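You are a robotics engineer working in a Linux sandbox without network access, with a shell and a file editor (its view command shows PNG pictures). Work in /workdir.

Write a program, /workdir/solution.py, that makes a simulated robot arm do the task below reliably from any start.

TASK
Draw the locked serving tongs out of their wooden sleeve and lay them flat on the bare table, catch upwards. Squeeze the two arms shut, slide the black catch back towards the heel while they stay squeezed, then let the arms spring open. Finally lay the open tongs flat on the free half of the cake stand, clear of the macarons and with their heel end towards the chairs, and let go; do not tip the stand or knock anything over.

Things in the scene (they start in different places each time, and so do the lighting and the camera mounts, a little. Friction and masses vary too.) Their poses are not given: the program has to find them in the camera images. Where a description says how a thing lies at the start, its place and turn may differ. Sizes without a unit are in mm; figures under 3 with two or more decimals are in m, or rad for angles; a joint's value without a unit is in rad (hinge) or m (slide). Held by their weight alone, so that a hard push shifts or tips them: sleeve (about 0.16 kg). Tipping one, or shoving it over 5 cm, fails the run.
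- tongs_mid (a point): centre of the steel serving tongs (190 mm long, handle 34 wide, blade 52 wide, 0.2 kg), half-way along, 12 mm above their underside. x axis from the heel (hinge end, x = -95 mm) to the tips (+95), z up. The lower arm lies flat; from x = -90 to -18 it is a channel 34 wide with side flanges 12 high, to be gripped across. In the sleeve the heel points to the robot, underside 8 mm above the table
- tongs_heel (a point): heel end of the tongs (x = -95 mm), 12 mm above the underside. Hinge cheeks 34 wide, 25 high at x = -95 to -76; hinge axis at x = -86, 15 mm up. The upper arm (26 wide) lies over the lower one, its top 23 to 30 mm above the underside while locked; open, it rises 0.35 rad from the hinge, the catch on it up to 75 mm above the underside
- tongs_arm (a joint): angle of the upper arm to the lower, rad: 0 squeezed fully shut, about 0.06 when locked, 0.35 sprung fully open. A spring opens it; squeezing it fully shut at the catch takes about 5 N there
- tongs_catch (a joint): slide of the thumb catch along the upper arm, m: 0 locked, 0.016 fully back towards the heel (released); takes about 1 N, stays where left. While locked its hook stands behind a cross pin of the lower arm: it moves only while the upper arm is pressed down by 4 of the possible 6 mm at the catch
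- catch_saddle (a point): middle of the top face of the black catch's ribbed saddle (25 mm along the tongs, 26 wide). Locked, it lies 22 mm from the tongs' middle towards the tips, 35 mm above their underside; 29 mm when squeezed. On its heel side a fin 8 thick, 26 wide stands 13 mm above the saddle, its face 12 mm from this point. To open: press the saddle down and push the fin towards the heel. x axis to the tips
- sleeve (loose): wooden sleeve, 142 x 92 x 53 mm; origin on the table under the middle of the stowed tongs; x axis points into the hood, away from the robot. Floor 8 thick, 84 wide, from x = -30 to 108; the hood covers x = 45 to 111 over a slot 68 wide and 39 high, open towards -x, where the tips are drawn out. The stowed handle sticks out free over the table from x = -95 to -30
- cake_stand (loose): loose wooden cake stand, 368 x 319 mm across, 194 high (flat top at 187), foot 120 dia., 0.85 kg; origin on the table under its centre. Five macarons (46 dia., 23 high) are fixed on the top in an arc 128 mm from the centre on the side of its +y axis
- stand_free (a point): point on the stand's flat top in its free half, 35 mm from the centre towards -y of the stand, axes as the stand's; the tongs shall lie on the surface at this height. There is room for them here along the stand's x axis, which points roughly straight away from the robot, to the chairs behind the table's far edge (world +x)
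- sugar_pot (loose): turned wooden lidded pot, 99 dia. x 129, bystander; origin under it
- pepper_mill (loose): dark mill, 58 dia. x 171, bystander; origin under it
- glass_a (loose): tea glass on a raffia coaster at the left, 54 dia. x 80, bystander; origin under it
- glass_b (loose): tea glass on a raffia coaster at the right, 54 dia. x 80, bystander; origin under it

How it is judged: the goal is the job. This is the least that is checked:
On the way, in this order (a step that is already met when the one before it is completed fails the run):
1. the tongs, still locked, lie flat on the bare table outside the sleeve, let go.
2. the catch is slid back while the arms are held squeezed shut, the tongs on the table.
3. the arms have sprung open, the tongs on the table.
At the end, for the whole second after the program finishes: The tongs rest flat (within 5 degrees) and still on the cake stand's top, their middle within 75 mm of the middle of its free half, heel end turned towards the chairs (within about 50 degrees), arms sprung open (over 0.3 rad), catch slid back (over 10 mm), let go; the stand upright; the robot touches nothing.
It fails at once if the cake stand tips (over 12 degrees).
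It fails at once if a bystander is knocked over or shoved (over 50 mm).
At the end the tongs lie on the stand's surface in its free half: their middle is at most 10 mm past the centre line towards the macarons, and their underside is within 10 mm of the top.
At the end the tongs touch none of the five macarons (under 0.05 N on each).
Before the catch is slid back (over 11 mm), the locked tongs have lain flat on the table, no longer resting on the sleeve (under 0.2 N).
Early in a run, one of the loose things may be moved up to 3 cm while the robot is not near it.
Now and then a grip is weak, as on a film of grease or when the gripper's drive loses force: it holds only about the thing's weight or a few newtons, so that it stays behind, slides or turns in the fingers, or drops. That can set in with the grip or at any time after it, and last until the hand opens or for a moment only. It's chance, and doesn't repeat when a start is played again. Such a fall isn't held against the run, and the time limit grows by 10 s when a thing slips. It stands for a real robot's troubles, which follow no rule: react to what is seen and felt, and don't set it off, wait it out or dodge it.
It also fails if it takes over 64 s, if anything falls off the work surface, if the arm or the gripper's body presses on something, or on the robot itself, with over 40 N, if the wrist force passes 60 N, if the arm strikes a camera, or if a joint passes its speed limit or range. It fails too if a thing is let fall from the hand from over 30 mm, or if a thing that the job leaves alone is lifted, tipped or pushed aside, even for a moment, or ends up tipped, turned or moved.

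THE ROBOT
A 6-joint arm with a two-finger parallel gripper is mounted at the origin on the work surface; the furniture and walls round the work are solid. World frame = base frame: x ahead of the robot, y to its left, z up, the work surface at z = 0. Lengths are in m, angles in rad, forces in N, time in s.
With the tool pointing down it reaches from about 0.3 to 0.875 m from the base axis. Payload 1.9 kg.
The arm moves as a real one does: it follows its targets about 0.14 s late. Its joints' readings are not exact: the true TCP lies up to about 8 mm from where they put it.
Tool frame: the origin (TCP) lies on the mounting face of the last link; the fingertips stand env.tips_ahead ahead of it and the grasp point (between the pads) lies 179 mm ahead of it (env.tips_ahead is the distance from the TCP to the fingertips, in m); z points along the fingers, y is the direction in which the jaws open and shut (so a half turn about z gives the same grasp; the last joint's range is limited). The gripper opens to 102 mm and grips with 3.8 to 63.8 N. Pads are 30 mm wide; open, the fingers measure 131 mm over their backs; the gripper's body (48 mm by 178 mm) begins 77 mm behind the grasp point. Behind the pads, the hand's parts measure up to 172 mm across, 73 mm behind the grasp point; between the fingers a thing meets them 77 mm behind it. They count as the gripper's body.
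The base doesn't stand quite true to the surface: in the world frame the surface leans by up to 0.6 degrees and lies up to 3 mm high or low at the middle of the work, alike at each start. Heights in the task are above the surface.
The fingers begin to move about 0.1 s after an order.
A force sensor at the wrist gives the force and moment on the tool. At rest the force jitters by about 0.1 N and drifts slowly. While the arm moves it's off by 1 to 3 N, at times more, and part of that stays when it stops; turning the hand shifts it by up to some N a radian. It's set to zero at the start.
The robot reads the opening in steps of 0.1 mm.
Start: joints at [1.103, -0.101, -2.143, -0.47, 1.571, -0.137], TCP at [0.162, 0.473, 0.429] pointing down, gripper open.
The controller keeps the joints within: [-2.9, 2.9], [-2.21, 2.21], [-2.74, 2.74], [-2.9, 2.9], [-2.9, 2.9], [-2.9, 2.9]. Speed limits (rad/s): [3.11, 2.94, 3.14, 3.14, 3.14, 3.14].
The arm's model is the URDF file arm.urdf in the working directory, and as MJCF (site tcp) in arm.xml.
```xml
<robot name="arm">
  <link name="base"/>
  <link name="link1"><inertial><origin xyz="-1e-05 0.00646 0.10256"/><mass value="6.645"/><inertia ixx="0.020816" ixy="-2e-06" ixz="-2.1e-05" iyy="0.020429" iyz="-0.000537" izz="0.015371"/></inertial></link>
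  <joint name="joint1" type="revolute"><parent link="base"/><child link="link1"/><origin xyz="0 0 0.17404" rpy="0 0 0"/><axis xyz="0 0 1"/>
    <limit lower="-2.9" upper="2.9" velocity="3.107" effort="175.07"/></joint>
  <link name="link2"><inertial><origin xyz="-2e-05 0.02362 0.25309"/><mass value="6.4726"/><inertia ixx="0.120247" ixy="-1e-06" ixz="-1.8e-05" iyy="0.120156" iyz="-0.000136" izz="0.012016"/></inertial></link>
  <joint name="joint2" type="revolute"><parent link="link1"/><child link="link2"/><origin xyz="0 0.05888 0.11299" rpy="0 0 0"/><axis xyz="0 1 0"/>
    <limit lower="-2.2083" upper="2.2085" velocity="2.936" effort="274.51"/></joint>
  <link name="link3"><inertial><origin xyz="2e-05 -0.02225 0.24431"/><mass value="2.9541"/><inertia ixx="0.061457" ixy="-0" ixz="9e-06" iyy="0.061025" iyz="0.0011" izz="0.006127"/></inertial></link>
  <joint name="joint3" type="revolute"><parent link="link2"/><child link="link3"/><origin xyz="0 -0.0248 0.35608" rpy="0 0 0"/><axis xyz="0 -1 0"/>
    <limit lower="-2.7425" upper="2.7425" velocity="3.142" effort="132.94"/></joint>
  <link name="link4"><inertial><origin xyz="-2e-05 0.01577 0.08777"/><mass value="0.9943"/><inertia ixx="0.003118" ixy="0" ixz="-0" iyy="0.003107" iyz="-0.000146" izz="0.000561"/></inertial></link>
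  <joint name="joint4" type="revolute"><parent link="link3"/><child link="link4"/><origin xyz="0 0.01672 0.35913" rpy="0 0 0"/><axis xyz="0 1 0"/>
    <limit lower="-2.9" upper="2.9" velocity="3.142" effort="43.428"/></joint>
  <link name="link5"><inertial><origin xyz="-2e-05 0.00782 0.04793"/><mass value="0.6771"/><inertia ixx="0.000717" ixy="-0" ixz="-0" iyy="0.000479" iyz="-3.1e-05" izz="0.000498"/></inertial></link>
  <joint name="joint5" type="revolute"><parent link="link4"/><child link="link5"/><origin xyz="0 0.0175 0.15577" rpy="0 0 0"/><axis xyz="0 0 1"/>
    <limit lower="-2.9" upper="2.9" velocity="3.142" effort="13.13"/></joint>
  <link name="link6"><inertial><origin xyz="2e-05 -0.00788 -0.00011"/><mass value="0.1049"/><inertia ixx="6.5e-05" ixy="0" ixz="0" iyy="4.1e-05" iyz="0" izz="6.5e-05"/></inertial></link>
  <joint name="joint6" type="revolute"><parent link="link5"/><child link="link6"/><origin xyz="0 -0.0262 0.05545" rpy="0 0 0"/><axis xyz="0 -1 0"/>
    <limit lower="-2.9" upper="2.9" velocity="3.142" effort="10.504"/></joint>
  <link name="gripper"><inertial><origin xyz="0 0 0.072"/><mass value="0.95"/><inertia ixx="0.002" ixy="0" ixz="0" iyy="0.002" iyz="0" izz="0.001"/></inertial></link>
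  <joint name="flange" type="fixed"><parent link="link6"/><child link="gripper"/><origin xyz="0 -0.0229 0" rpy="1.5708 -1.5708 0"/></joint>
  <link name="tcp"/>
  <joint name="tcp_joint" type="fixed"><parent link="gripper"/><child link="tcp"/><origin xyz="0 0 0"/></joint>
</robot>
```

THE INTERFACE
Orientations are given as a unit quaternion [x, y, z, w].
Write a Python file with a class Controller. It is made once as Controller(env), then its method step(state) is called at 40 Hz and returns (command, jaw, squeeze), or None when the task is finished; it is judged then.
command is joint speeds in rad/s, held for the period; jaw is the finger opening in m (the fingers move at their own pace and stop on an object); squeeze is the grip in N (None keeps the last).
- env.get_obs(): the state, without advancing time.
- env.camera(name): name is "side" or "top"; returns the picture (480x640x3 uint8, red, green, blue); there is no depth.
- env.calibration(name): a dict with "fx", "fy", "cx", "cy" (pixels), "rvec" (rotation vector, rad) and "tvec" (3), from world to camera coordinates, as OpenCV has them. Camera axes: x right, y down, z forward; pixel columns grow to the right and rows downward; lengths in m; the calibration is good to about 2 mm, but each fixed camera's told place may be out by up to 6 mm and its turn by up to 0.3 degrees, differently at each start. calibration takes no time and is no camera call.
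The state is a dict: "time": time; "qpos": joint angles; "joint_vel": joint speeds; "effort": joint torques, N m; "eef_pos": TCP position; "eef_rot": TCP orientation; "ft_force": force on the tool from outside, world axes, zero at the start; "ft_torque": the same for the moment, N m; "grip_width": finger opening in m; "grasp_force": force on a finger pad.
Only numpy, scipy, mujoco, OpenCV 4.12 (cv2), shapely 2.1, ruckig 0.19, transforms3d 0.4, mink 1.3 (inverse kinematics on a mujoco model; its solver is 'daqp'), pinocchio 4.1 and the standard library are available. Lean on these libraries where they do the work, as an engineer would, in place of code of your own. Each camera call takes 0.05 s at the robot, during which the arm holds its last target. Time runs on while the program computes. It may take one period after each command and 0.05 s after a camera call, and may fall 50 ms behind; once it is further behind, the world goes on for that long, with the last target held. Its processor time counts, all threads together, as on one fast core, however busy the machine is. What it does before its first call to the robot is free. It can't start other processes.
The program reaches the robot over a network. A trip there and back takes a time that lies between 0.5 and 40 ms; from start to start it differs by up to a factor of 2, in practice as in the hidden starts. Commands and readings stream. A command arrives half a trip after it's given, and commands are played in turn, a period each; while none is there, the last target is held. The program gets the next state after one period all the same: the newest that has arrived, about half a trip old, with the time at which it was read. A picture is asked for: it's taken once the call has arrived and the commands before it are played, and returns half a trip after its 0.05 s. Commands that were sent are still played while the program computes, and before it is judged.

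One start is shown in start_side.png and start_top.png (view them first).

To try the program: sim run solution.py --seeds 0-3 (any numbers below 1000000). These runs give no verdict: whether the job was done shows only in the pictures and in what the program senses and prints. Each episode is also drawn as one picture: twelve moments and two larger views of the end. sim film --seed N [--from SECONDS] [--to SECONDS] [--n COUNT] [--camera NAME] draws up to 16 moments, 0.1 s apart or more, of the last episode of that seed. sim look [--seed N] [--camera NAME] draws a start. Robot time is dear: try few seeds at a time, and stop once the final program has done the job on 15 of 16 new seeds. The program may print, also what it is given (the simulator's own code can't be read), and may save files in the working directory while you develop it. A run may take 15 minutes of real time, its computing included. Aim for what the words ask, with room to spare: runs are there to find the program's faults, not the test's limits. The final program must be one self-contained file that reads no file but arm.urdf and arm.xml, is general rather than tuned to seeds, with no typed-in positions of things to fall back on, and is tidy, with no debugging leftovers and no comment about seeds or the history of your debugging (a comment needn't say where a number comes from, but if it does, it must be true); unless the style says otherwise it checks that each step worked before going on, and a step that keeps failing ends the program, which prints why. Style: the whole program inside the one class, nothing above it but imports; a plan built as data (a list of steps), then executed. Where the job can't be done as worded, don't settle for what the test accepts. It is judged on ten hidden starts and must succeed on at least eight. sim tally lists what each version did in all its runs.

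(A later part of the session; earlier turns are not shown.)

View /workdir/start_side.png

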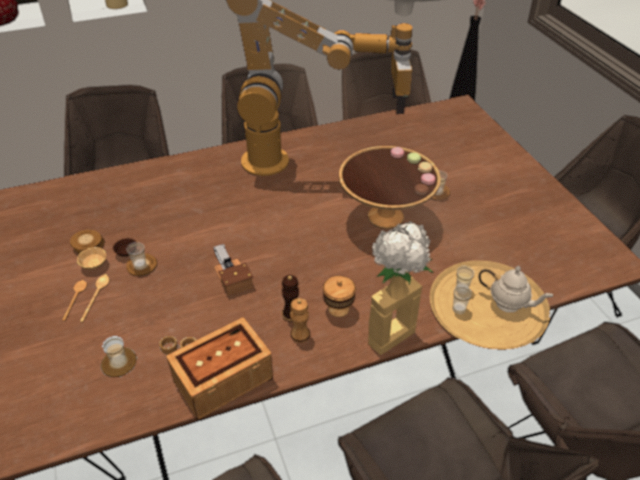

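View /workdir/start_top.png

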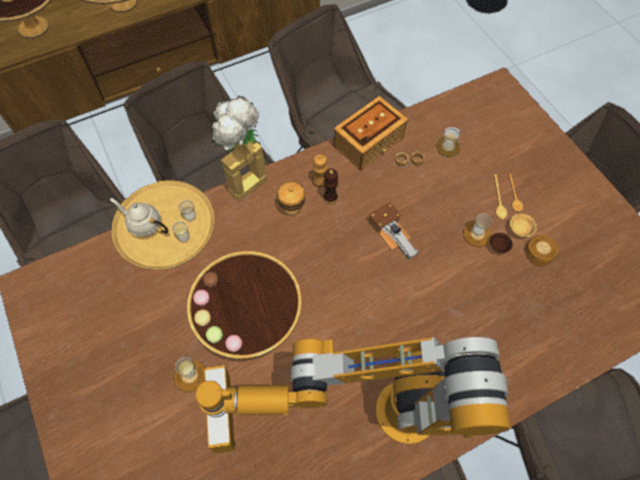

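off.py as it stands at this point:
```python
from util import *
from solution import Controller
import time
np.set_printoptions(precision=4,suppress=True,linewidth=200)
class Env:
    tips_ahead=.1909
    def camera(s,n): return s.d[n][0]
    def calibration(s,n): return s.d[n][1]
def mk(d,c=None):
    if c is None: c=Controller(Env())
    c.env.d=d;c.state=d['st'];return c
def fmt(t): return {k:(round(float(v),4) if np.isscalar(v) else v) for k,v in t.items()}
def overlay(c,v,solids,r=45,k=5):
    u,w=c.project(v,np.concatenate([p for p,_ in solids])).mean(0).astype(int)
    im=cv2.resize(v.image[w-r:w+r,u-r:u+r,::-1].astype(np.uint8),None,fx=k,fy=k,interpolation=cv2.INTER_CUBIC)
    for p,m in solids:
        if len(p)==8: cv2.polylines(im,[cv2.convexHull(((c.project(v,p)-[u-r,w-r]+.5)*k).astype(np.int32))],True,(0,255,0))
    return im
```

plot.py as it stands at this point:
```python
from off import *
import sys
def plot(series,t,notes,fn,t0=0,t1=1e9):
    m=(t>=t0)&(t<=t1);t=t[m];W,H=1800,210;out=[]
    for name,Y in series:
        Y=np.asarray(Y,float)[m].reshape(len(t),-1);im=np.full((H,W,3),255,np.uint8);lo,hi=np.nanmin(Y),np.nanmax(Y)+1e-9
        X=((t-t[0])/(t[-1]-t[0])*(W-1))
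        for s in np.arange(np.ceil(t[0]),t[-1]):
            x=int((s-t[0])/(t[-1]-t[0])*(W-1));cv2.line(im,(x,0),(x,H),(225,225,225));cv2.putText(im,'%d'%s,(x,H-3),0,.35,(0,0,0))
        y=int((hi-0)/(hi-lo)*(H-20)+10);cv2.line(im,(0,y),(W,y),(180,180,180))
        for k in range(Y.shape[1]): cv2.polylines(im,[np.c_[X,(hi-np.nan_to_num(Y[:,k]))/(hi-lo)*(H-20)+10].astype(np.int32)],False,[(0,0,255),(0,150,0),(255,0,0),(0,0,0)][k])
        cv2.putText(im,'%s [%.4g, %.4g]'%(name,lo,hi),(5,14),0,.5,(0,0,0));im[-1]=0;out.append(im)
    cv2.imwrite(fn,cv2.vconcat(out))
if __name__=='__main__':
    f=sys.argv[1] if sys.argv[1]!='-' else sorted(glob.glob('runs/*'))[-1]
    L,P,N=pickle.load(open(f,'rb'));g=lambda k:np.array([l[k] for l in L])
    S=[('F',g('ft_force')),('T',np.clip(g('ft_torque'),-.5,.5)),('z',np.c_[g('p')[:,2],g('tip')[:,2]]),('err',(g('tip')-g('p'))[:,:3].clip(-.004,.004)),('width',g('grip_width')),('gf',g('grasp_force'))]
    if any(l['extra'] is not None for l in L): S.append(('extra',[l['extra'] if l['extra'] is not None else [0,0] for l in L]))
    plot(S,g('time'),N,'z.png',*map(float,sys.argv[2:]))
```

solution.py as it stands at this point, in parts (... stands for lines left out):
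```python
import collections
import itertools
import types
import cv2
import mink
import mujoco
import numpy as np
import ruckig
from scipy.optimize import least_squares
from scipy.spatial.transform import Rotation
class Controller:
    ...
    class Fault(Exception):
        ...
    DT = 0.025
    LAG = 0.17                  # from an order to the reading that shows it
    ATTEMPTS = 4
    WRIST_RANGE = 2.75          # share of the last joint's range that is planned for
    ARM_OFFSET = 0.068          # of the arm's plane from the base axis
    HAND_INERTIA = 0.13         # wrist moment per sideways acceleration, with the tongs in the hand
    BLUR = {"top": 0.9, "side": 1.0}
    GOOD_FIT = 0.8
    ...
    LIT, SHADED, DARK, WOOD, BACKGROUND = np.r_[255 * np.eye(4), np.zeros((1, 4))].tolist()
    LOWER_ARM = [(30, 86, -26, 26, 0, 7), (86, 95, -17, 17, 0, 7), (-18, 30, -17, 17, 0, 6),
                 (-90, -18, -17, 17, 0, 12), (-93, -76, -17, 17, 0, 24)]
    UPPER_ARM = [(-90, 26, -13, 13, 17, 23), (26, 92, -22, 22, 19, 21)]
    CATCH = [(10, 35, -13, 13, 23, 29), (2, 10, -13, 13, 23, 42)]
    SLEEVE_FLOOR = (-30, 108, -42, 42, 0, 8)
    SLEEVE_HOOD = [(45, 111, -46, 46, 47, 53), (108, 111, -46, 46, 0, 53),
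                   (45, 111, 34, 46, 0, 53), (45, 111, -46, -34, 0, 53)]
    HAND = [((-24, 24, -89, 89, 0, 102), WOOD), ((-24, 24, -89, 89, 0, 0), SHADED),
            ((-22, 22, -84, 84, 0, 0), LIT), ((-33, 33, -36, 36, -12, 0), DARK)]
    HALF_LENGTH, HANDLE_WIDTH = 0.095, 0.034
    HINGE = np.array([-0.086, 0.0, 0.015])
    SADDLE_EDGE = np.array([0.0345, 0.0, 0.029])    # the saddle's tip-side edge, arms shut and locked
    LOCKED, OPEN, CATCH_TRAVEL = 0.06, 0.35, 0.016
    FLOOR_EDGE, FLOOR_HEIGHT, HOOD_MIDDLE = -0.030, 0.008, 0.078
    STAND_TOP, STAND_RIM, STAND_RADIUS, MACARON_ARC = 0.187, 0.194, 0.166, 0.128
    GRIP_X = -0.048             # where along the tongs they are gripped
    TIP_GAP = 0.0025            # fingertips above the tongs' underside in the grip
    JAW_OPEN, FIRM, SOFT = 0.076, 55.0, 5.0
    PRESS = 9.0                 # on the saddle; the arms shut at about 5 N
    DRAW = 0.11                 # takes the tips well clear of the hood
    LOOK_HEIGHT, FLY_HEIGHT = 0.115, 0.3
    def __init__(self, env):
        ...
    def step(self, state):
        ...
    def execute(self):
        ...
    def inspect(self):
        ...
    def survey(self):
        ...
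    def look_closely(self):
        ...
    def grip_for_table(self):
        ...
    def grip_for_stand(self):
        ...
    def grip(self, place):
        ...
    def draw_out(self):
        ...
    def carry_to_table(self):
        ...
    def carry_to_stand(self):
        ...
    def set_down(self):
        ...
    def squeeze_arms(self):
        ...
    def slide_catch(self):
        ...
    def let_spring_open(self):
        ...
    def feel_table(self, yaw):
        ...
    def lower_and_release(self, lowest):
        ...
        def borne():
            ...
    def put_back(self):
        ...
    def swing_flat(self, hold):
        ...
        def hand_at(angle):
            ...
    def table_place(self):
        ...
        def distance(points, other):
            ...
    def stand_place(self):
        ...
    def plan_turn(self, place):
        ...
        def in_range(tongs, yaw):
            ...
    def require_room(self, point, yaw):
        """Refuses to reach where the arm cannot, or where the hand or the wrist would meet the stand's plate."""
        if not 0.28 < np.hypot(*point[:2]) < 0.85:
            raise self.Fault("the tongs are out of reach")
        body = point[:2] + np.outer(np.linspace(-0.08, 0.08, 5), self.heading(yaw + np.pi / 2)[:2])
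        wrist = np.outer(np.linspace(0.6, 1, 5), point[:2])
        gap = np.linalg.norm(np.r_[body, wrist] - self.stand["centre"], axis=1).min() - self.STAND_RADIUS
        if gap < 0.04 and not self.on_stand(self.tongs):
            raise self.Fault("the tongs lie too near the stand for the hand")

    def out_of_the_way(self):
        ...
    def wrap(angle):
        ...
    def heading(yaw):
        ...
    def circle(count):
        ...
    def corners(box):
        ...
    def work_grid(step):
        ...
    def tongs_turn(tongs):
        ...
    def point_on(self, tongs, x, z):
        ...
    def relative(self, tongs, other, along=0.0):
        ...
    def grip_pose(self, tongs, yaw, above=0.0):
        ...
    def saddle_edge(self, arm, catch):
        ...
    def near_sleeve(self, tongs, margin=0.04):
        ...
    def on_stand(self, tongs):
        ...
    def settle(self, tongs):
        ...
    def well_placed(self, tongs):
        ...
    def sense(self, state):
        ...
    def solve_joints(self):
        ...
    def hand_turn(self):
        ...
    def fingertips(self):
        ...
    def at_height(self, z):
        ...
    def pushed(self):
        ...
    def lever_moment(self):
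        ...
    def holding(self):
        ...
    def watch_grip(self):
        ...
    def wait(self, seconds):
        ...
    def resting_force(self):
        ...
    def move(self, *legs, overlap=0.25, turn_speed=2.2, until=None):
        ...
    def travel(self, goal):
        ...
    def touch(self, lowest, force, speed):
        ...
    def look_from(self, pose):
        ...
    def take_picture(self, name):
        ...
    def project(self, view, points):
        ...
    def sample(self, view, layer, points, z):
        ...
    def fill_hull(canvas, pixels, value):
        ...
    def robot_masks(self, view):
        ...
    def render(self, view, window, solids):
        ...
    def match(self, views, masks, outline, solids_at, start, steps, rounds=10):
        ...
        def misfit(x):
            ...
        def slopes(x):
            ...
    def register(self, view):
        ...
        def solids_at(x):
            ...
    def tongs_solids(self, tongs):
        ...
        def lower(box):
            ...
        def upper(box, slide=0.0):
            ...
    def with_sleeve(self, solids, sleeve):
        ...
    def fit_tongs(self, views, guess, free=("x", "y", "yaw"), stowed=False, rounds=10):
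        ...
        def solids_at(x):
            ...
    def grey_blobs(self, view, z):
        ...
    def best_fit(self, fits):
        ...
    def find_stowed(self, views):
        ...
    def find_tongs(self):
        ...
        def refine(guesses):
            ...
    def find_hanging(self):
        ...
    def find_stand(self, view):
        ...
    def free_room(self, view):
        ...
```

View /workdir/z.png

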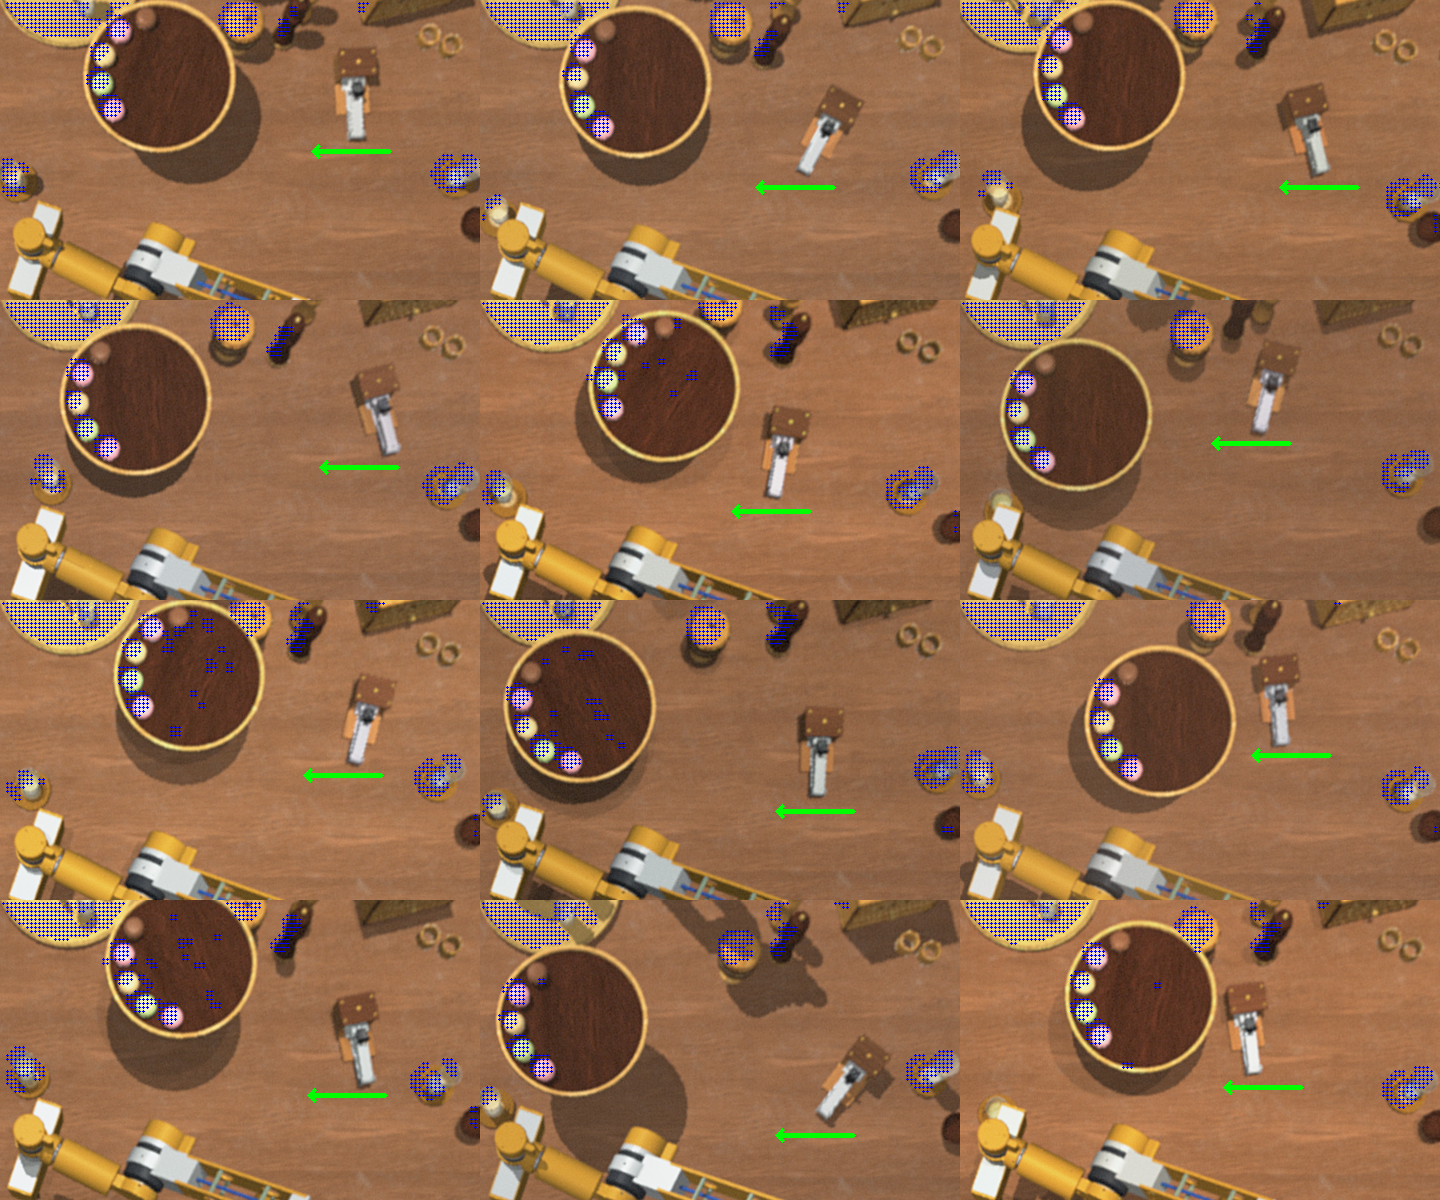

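```bash
cd /workdir; python - <<'E'
s=open('solution.py').read()
a=s.index("        body = point[:2] + np.outer");b=s.index("            raise self.Fault(\"the tongs lie too near")
s=s[:a]+'''        stand = (self.stand["centre"] - point[:2]) @ Rotation.from_euler("Z", yaw).as_matrix()[:2, :2]
        gap = np.linalg.norm(np.clip(np.abs(stand) - [0.03, 0.089], 0, None)) - self.STAND_RADIUS
        if gap < 0.012 and not self.on_stand(self.tongs):
'''+s[b:]
s=s.replace("or where the hand or the wrist would meet","or where the hand's body would meet")
open('solution.py','w').write(s)
E
cat solution.py devtail.py > dev.py; sim run dev.py --seeds 1-4
```

```text
seed 1: ran (40.01 s, 1.07 s of it while the program computed)
  peaks (forces smoothed over 0.04 s; joint_speed as a share of its limit): {'wrist_N': 12.59, 'joint_speed': 0.72}
  printed:
       3.21 reg top 0.97 [-0.0002  0.0059 -0.0031]
       3.21 reg side 0.95 [-0.0016  0.0011  0.0022]
    3.5 s, find the tongs and the stand: the tongs are stowed
       6.72 table -0.0077 (stereo -0.0113) x=0.5587 y=-0.2826 z=0.0003 yaw=0.2693 pitch=0.0 arm=0.06 catch=0.0 score=0.927
       9.04 load 0.094 stand centre=[0.64  0.235] yaw=-0.0387
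       13.54 down True 0.0076 worst turn -0.21
       14.79 found x=0.4447 y=-0.3187 z=-0.0077 yaw=1.5634 pitch=0.0 arm=0.06 catch=0.0 score=0.9005 hand_yaw=1.5708 | off [-0.0087 -0.0047 -0.0074]
    15.0 s, draw the tongs out and lay them on the table: the tongs are locked
       20.38 shut: table -0.0086 (was -0.0077)
       25.27 found x=0.4444 y=-0.3285 z=-0.0086 yaw=1.573 pitch=0.0 arm=0.35 catch=0.016 score=0.8853 hand_yaw=1.5708 | off [-0.0028  0.0002  0.0097]
    25.5 s, unlock the tongs: the tongs are open
       28.60 load 0.080 stand centre=[0.645 0.225] yaw=-0.0588
       33.92 down True 0.0050 worst turn -0.28
       35.20 found None | off None
       38.23 found None | off None
    Giving up, could not lay the tongs on the stand: the tongs are not to be seen lying flat, catch upwards
    /workdir/runs/r1799221870864507561.pkl
seed 2: ran (36.9 s, 0.92 s of it while the program computed)
  peaks (forces smoothed over 0.04 s; joint_speed as a share of its limit): {'wrist_N': 9.55, 'joint_speed': 0.61}
  printed:
       3.75 reg top 0.92 [ 0.0085 -0.0006  0.0048]
       3.75 reg side 0.93 [ 0.0046  0.0048 -0.0048]
    4.1 s, find the tongs and the stand: the tongs are stowed
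       7.51 table -0.0081 (stereo -0.0114) x=0.6359 y=-0.2803 z=-0.0001 yaw=0.0352 pitch=0.0 arm=0.06 catch=0.0 score=0.9408
       9.83 load 0.090 stand centre=[0.63 0.23] yaw=-0.2988
       14.66 down True 0.0067 worst turn -0.23
       15.91 found x=0.5154 y=-0.2886 z=-0.0081 yaw=1.5869 pitch=0.0 arm=0.06 catch=0.0 score=0.9326 hand_yaw=1.5708 | off [-0.0086 -0.0054  0.0161]
    16.2 s, draw the tongs out and lay them on the table: the tongs are locked
       20.19 shut: table -0.0087 (was -0.0081)
       25.07 found x=0.5164 y=-0.2985 z=-0.0087 yaw=1.5822 pitch=0.0 arm=0.35 catch=0.016 score=0.9068 hand_yaw=1.5708 | off [-0.0029 -0.0008 -0.0047]
    25.3 s, unlock the tongs: the tongs are open
       28.42 load 0.090 stand centre=[0.62 0.23] yaw=-0.2889
       33.74 down True 0.0045 worst turn -0.17
       35.02 found x=0.6082 y=0.195 z=0.1783 yaw=2.8911 pitch=0.0 arm=0.35 catch=0.016 score=0.8587 hand_yaw=2.8527 | off [ 0.0013 -0.0031  0.0384]
    35.6 s, lay the tongs on the stand: the tongs are served
    /workdir/runs/r1799221870812816182.pkl
seed 3: ran (37.23 s, 0.42 s of it while the program computed)
  peaks (forces smoothed over 0.04 s; joint_speed as a share of its limit): {'wrist_N': 10.13, 'joint_speed': 0.72}
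  printed:
       3.92 reg top 0.96 [ 0.0051 -0.0066  0.0062]
       3.92 reg side 0.95 [ 0.0001  0.0014 -0.    ]
    4.2 s, find the tongs and the stand: the tongs are stowed
       7.20 table -0.0086 (stereo -0.0133) x=0.5983 y=-0.3409 z=-0.0006 yaw=0.2821 pitch=0.0 arm=0.06 catch=0.0 score=0.9146
       9.53 load 0.099 stand centre=[0.585 0.265] yaw=0.1256
       13.90 down True 0.0085 worst turn -0.25
       15.15 found x=0.4835 y=-0.307 z=-0.0086 yaw=1.6019 pitch=0.0 arm=0.06 catch=0.0 score=0.8839 hand_yaw=1.5708 | off [-0.007  -0.0035  0.0311]
    15.4 s, draw the tongs out and lay them on the table: the tongs are locked
       20.70 shut: table -0.0087 (was -0.0086)
       25.60 found x=0.4856 y=-0.3173 z=-0.0087 yaw=1.6007 pitch=0.0 arm=0.35 catch=0.016 score=0.8702 hand_yaw=1.5708 | off [-0.0033 -0.0018 -0.0012]
    25.8 s, unlock the tongs: the tongs are open
       28.94 load 0.094 stand centre=[0.58 0.27] yaw=0.1143
       34.47 down True 0.0048 worst turn -0.18
       35.74 found x=0.5814 y=0.2331 z=0.1783 yaw=3.2794 pitch=0.0 arm=0.35 catch=0.016 score=0.8914 hand_yaw=0.1143 | off [ 0.0028 -0.0032  0.0235]
    35.9 s, lay the tongs on the stand: the tongs are served
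    /workdir/runs/r1799221870800934492.pkl
seed 4: ran (36.79 s, 0.51 s of it while the program computed)
  peaks (forces smoothed over 0.04 s; joint_speed as a share of its limit): {'wrist_N': 10.07, 'joint_speed': 0.63}
  printed:
       3.82 reg top 0.96 [-0.0065 -0.0015 -0.0024]
       3.82 reg side 0.95 [-0.0031 -0.004   0.0033]
    4.1 s, find the tongs and the stand: the tongs are stowed
       7.64 table -0.0080 (stereo -0.0107) x=0.588 y=-0.3011 z=0.0 yaw=-0.2288 pitch=0.0 arm=0.06 catch=0.0 score=0.9384
       9.97 load 0.091 stand centre=[0.635 0.145] yaw=-0.3342
       15.04 down True 0.0060 worst turn -0.24
       16.29 found x=0.4735 y=-0.2851 z=-0.008 yaw=1.5776 pitch=0.0 arm=0.06 catch=0.0 score=0.8963 hand_yaw=1.5708 | off [-0.0051 -0.0035  0.0068]
    16.5 s, draw the tongs out and lay them on the table: the tongs are locked
       20.49 shut: table -0.0084 (was -0.0080)
       25.39 found x=0.474 y=-0.2946 z=-0.0084 yaw=1.5687 pitch=0.0 arm=0.35 catch=0.016 score=0.8813 hand_yaw=1.5708 | off [-0.0025 -0.0004 -0.0089]
    25.6 s, unlock the tongs: the tongs are open
       28.73 load 0.087 stand centre=[0.645 0.145] yaw=-0.329
       34.03 down True 0.0033 worst turn -0.20
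       35.31 found x=0.6339 y=0.1093 z=0.1786 yaw=2.8032 pitch=0.0 arm=0.35 catch=0.016 score=0.9191 hand_yaw=2.7848 | off [-0.0009 -0.0027  0.0183]
    35.5 s, lay the tongs on the stand: the tongs are served
    /workdir/runs/r1799221870662370064.pkl
seed 1 drawn, picture: /workdir/pics/film_19_1.png
seed 2 drawn, picture: /workdir/pics/film_19_2.png
seed 3 drawn, picture: /workdir/pics/film_19_3.png
seed 4 drawn, picture: /workdir/pics/film_19_4.png
4 run
```

View /workdir/pics/film_19_1.png

```bash
cd /workdir; cat >> off.py <<'E'
def restore(P,i,n=2):
    c=Controller(Env());q=P[i];c.sense(q['st']);c.camera_shift=dict(q['shift']);c.tongs=q['tongs'];c.table_z=q['table_z'];c.sleeve=q['sleeve'];c.stand=q['stand'];c.pose=q['pose'];c.views=[]
    for p in P[i:i+n]: c.env.d=p;c.views.append(c.take_picture(p['name']))
    return c
def resid(c,v,t,r=42,k=4):
    S=c.tongs_solids(t);a,b=c.project(v,c.point_on(t,0,.02)).astype(int);w=(a-r,b-r,2*r,2*r)
    cov=c.render(v,w,S).sum(-1);y=np.clip(v.grey,-.15,1)[b-r:b+r,a-r:a+r];e=(y-cov*.9)*120+128;e[v.robot[b-r:b+r,a-r:a+r]]=0
    e=cv2.cvtColor(cv2.resize(e.clip(0,255).astype(np.uint8),None,fx=k,fy=k,interpolation=0),8)
    return cv2.hconcat([overlay(c,v,S,r,k),e])
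E
cat > t8.py <<'E'
from off import *
T=[]
for f,i in(('r1799221870864507561',7),('r1799221870864507561',9),('r1799221870812816182',7),('r1799221870800934492',3),('r1799221870800934492',5)):
    L,P,N=pickle.load(open('runs/%s.pkl'%f,'rb'));c=restore(P,i);row=[]
    for v in c.views:
        t=c.fit_tongs([v],dict(c.tongs,arm=.35,catch=.016) if i>3 else c.tongs);print(f,i,v.name,fmt(t));row.append(resid(c,v,t))
    T.append(cv2.hconcat(row))
cv2.imwrite('z2.png',cv2.vconcat(T))
E
python t8.py; python plot.py runs/r1799221870800934492.pkl
```

View /workdir/z2.png

View /workdir/z.png

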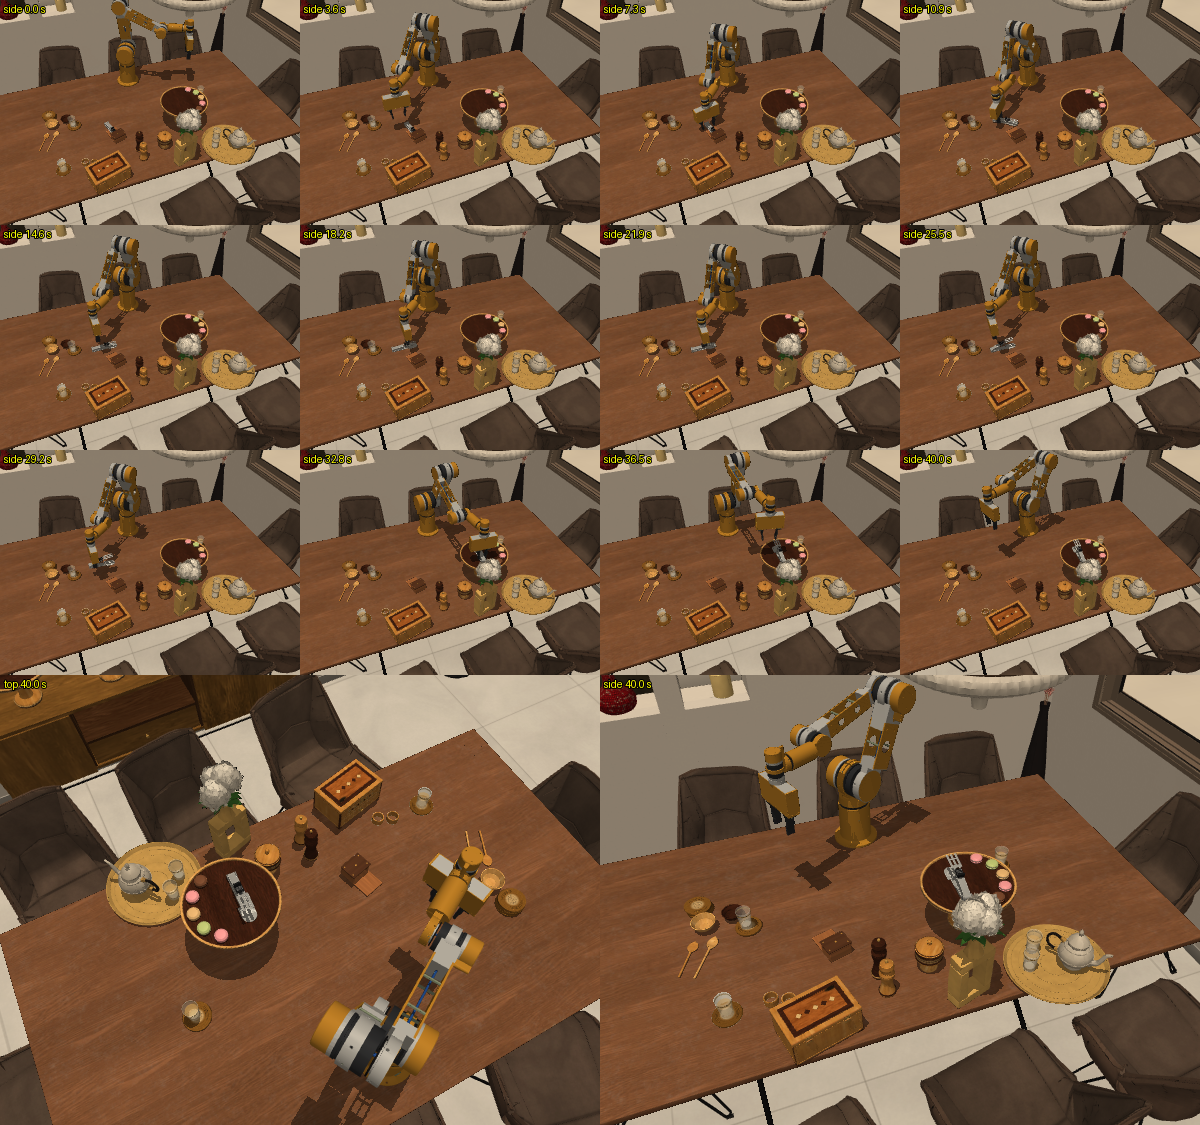

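```text
r1799221870864507561 7 top {'x': 0.6422, 'y': 0.1892, 'z': 0.1784, 'yaw': 3.0883, 'pitch': 0.0, 'arm': 0.35, 'catch': 0.016, 'score': 0.918, 'hand_yaw': -0.0588}
r1799221870864507561 7 side {'x': 0.6699, 'y': 0.1864, 'z': 0.1784, 'yaw': 3.1232, 'pitch': 0.0, 'arm': 0.35, 'catch': 0.016, 'score': 0.6199, 'hand_yaw': -0.0588}
r1799221870864507561 9 top {'x': 0.6419, 'y': 0.1894, 'z': 0.1784, 'yaw': 3.086, 'pitch': 0.0, 'arm': 0.35, 'catch': 0.016, 'score': 0.9484, 'hand_yaw': -0.0588}
r1799221870864507561 9 side {'x': 0.6523, 'y': 0.1881, 'z': 0.1784, 'yaw': 3.1159, 'pitch': 0.0, 'arm': 0.35, 'catch': 0.016, 'score': 0.6629, 'hand_yaw': -0.0588}
r1799221870812816182 7 top {'x': 0.609, 'y': 0.195, 'z': 0.1783, 'yaw': 2.8828, 'pitch': 0.0, 'arm': 0.35, 'catch': 0.016, 'score': 0.9202, 'hand_yaw': 2.8527}
r1799221870812816182 7 side {'x': 0.6033, 'y': 0.1961, 'z': 0.1783, 'yaw': 2.9095, 'pitch': 0.0, 'arm': 0.35, 'catch': 0.016, 'score': 0.8139, 'hand_yaw': 2.8527}
r1799221870800934492 3 top {'x': 0.4829, 'y': -0.3035, 'z': -0.0133, 'yaw': 1.6322, 'pitch': 0.0, 'arm': 0.06, 'catch': 0.0, 'score': 0.8136, 'hand_yaw': 1.5708}
r1799221870800934492 3 side {'x': 0.4808, 'y': -0.3063, 'z': -0.0133, 'yaw': 1.5768, 'pitch': 0.0, 'arm': 0.06, 'catch': 0.0, 'score': 0.9485, 'hand_yaw': 1.5708}
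r1799221870800934492 5 top {'x': 0.4823, 'y': -0.3152, 'z': -0.0087, 'yaw': 1.63, 'pitch': 0.0, 'arm': 0.35, 'catch': 0.016, 'score': 0.7954, 'hand_yaw': 1.5708}
r1799221870800934492 5 side {'x': 0.4871, 'y': -0.3178, 'z': -0.0087, 'yaw': 1.583, 'pitch': 0.0, 'arm': 0.35, 'catch': 0.016, 'score': 0.931, 'hand_yaw': 1.5708}
```

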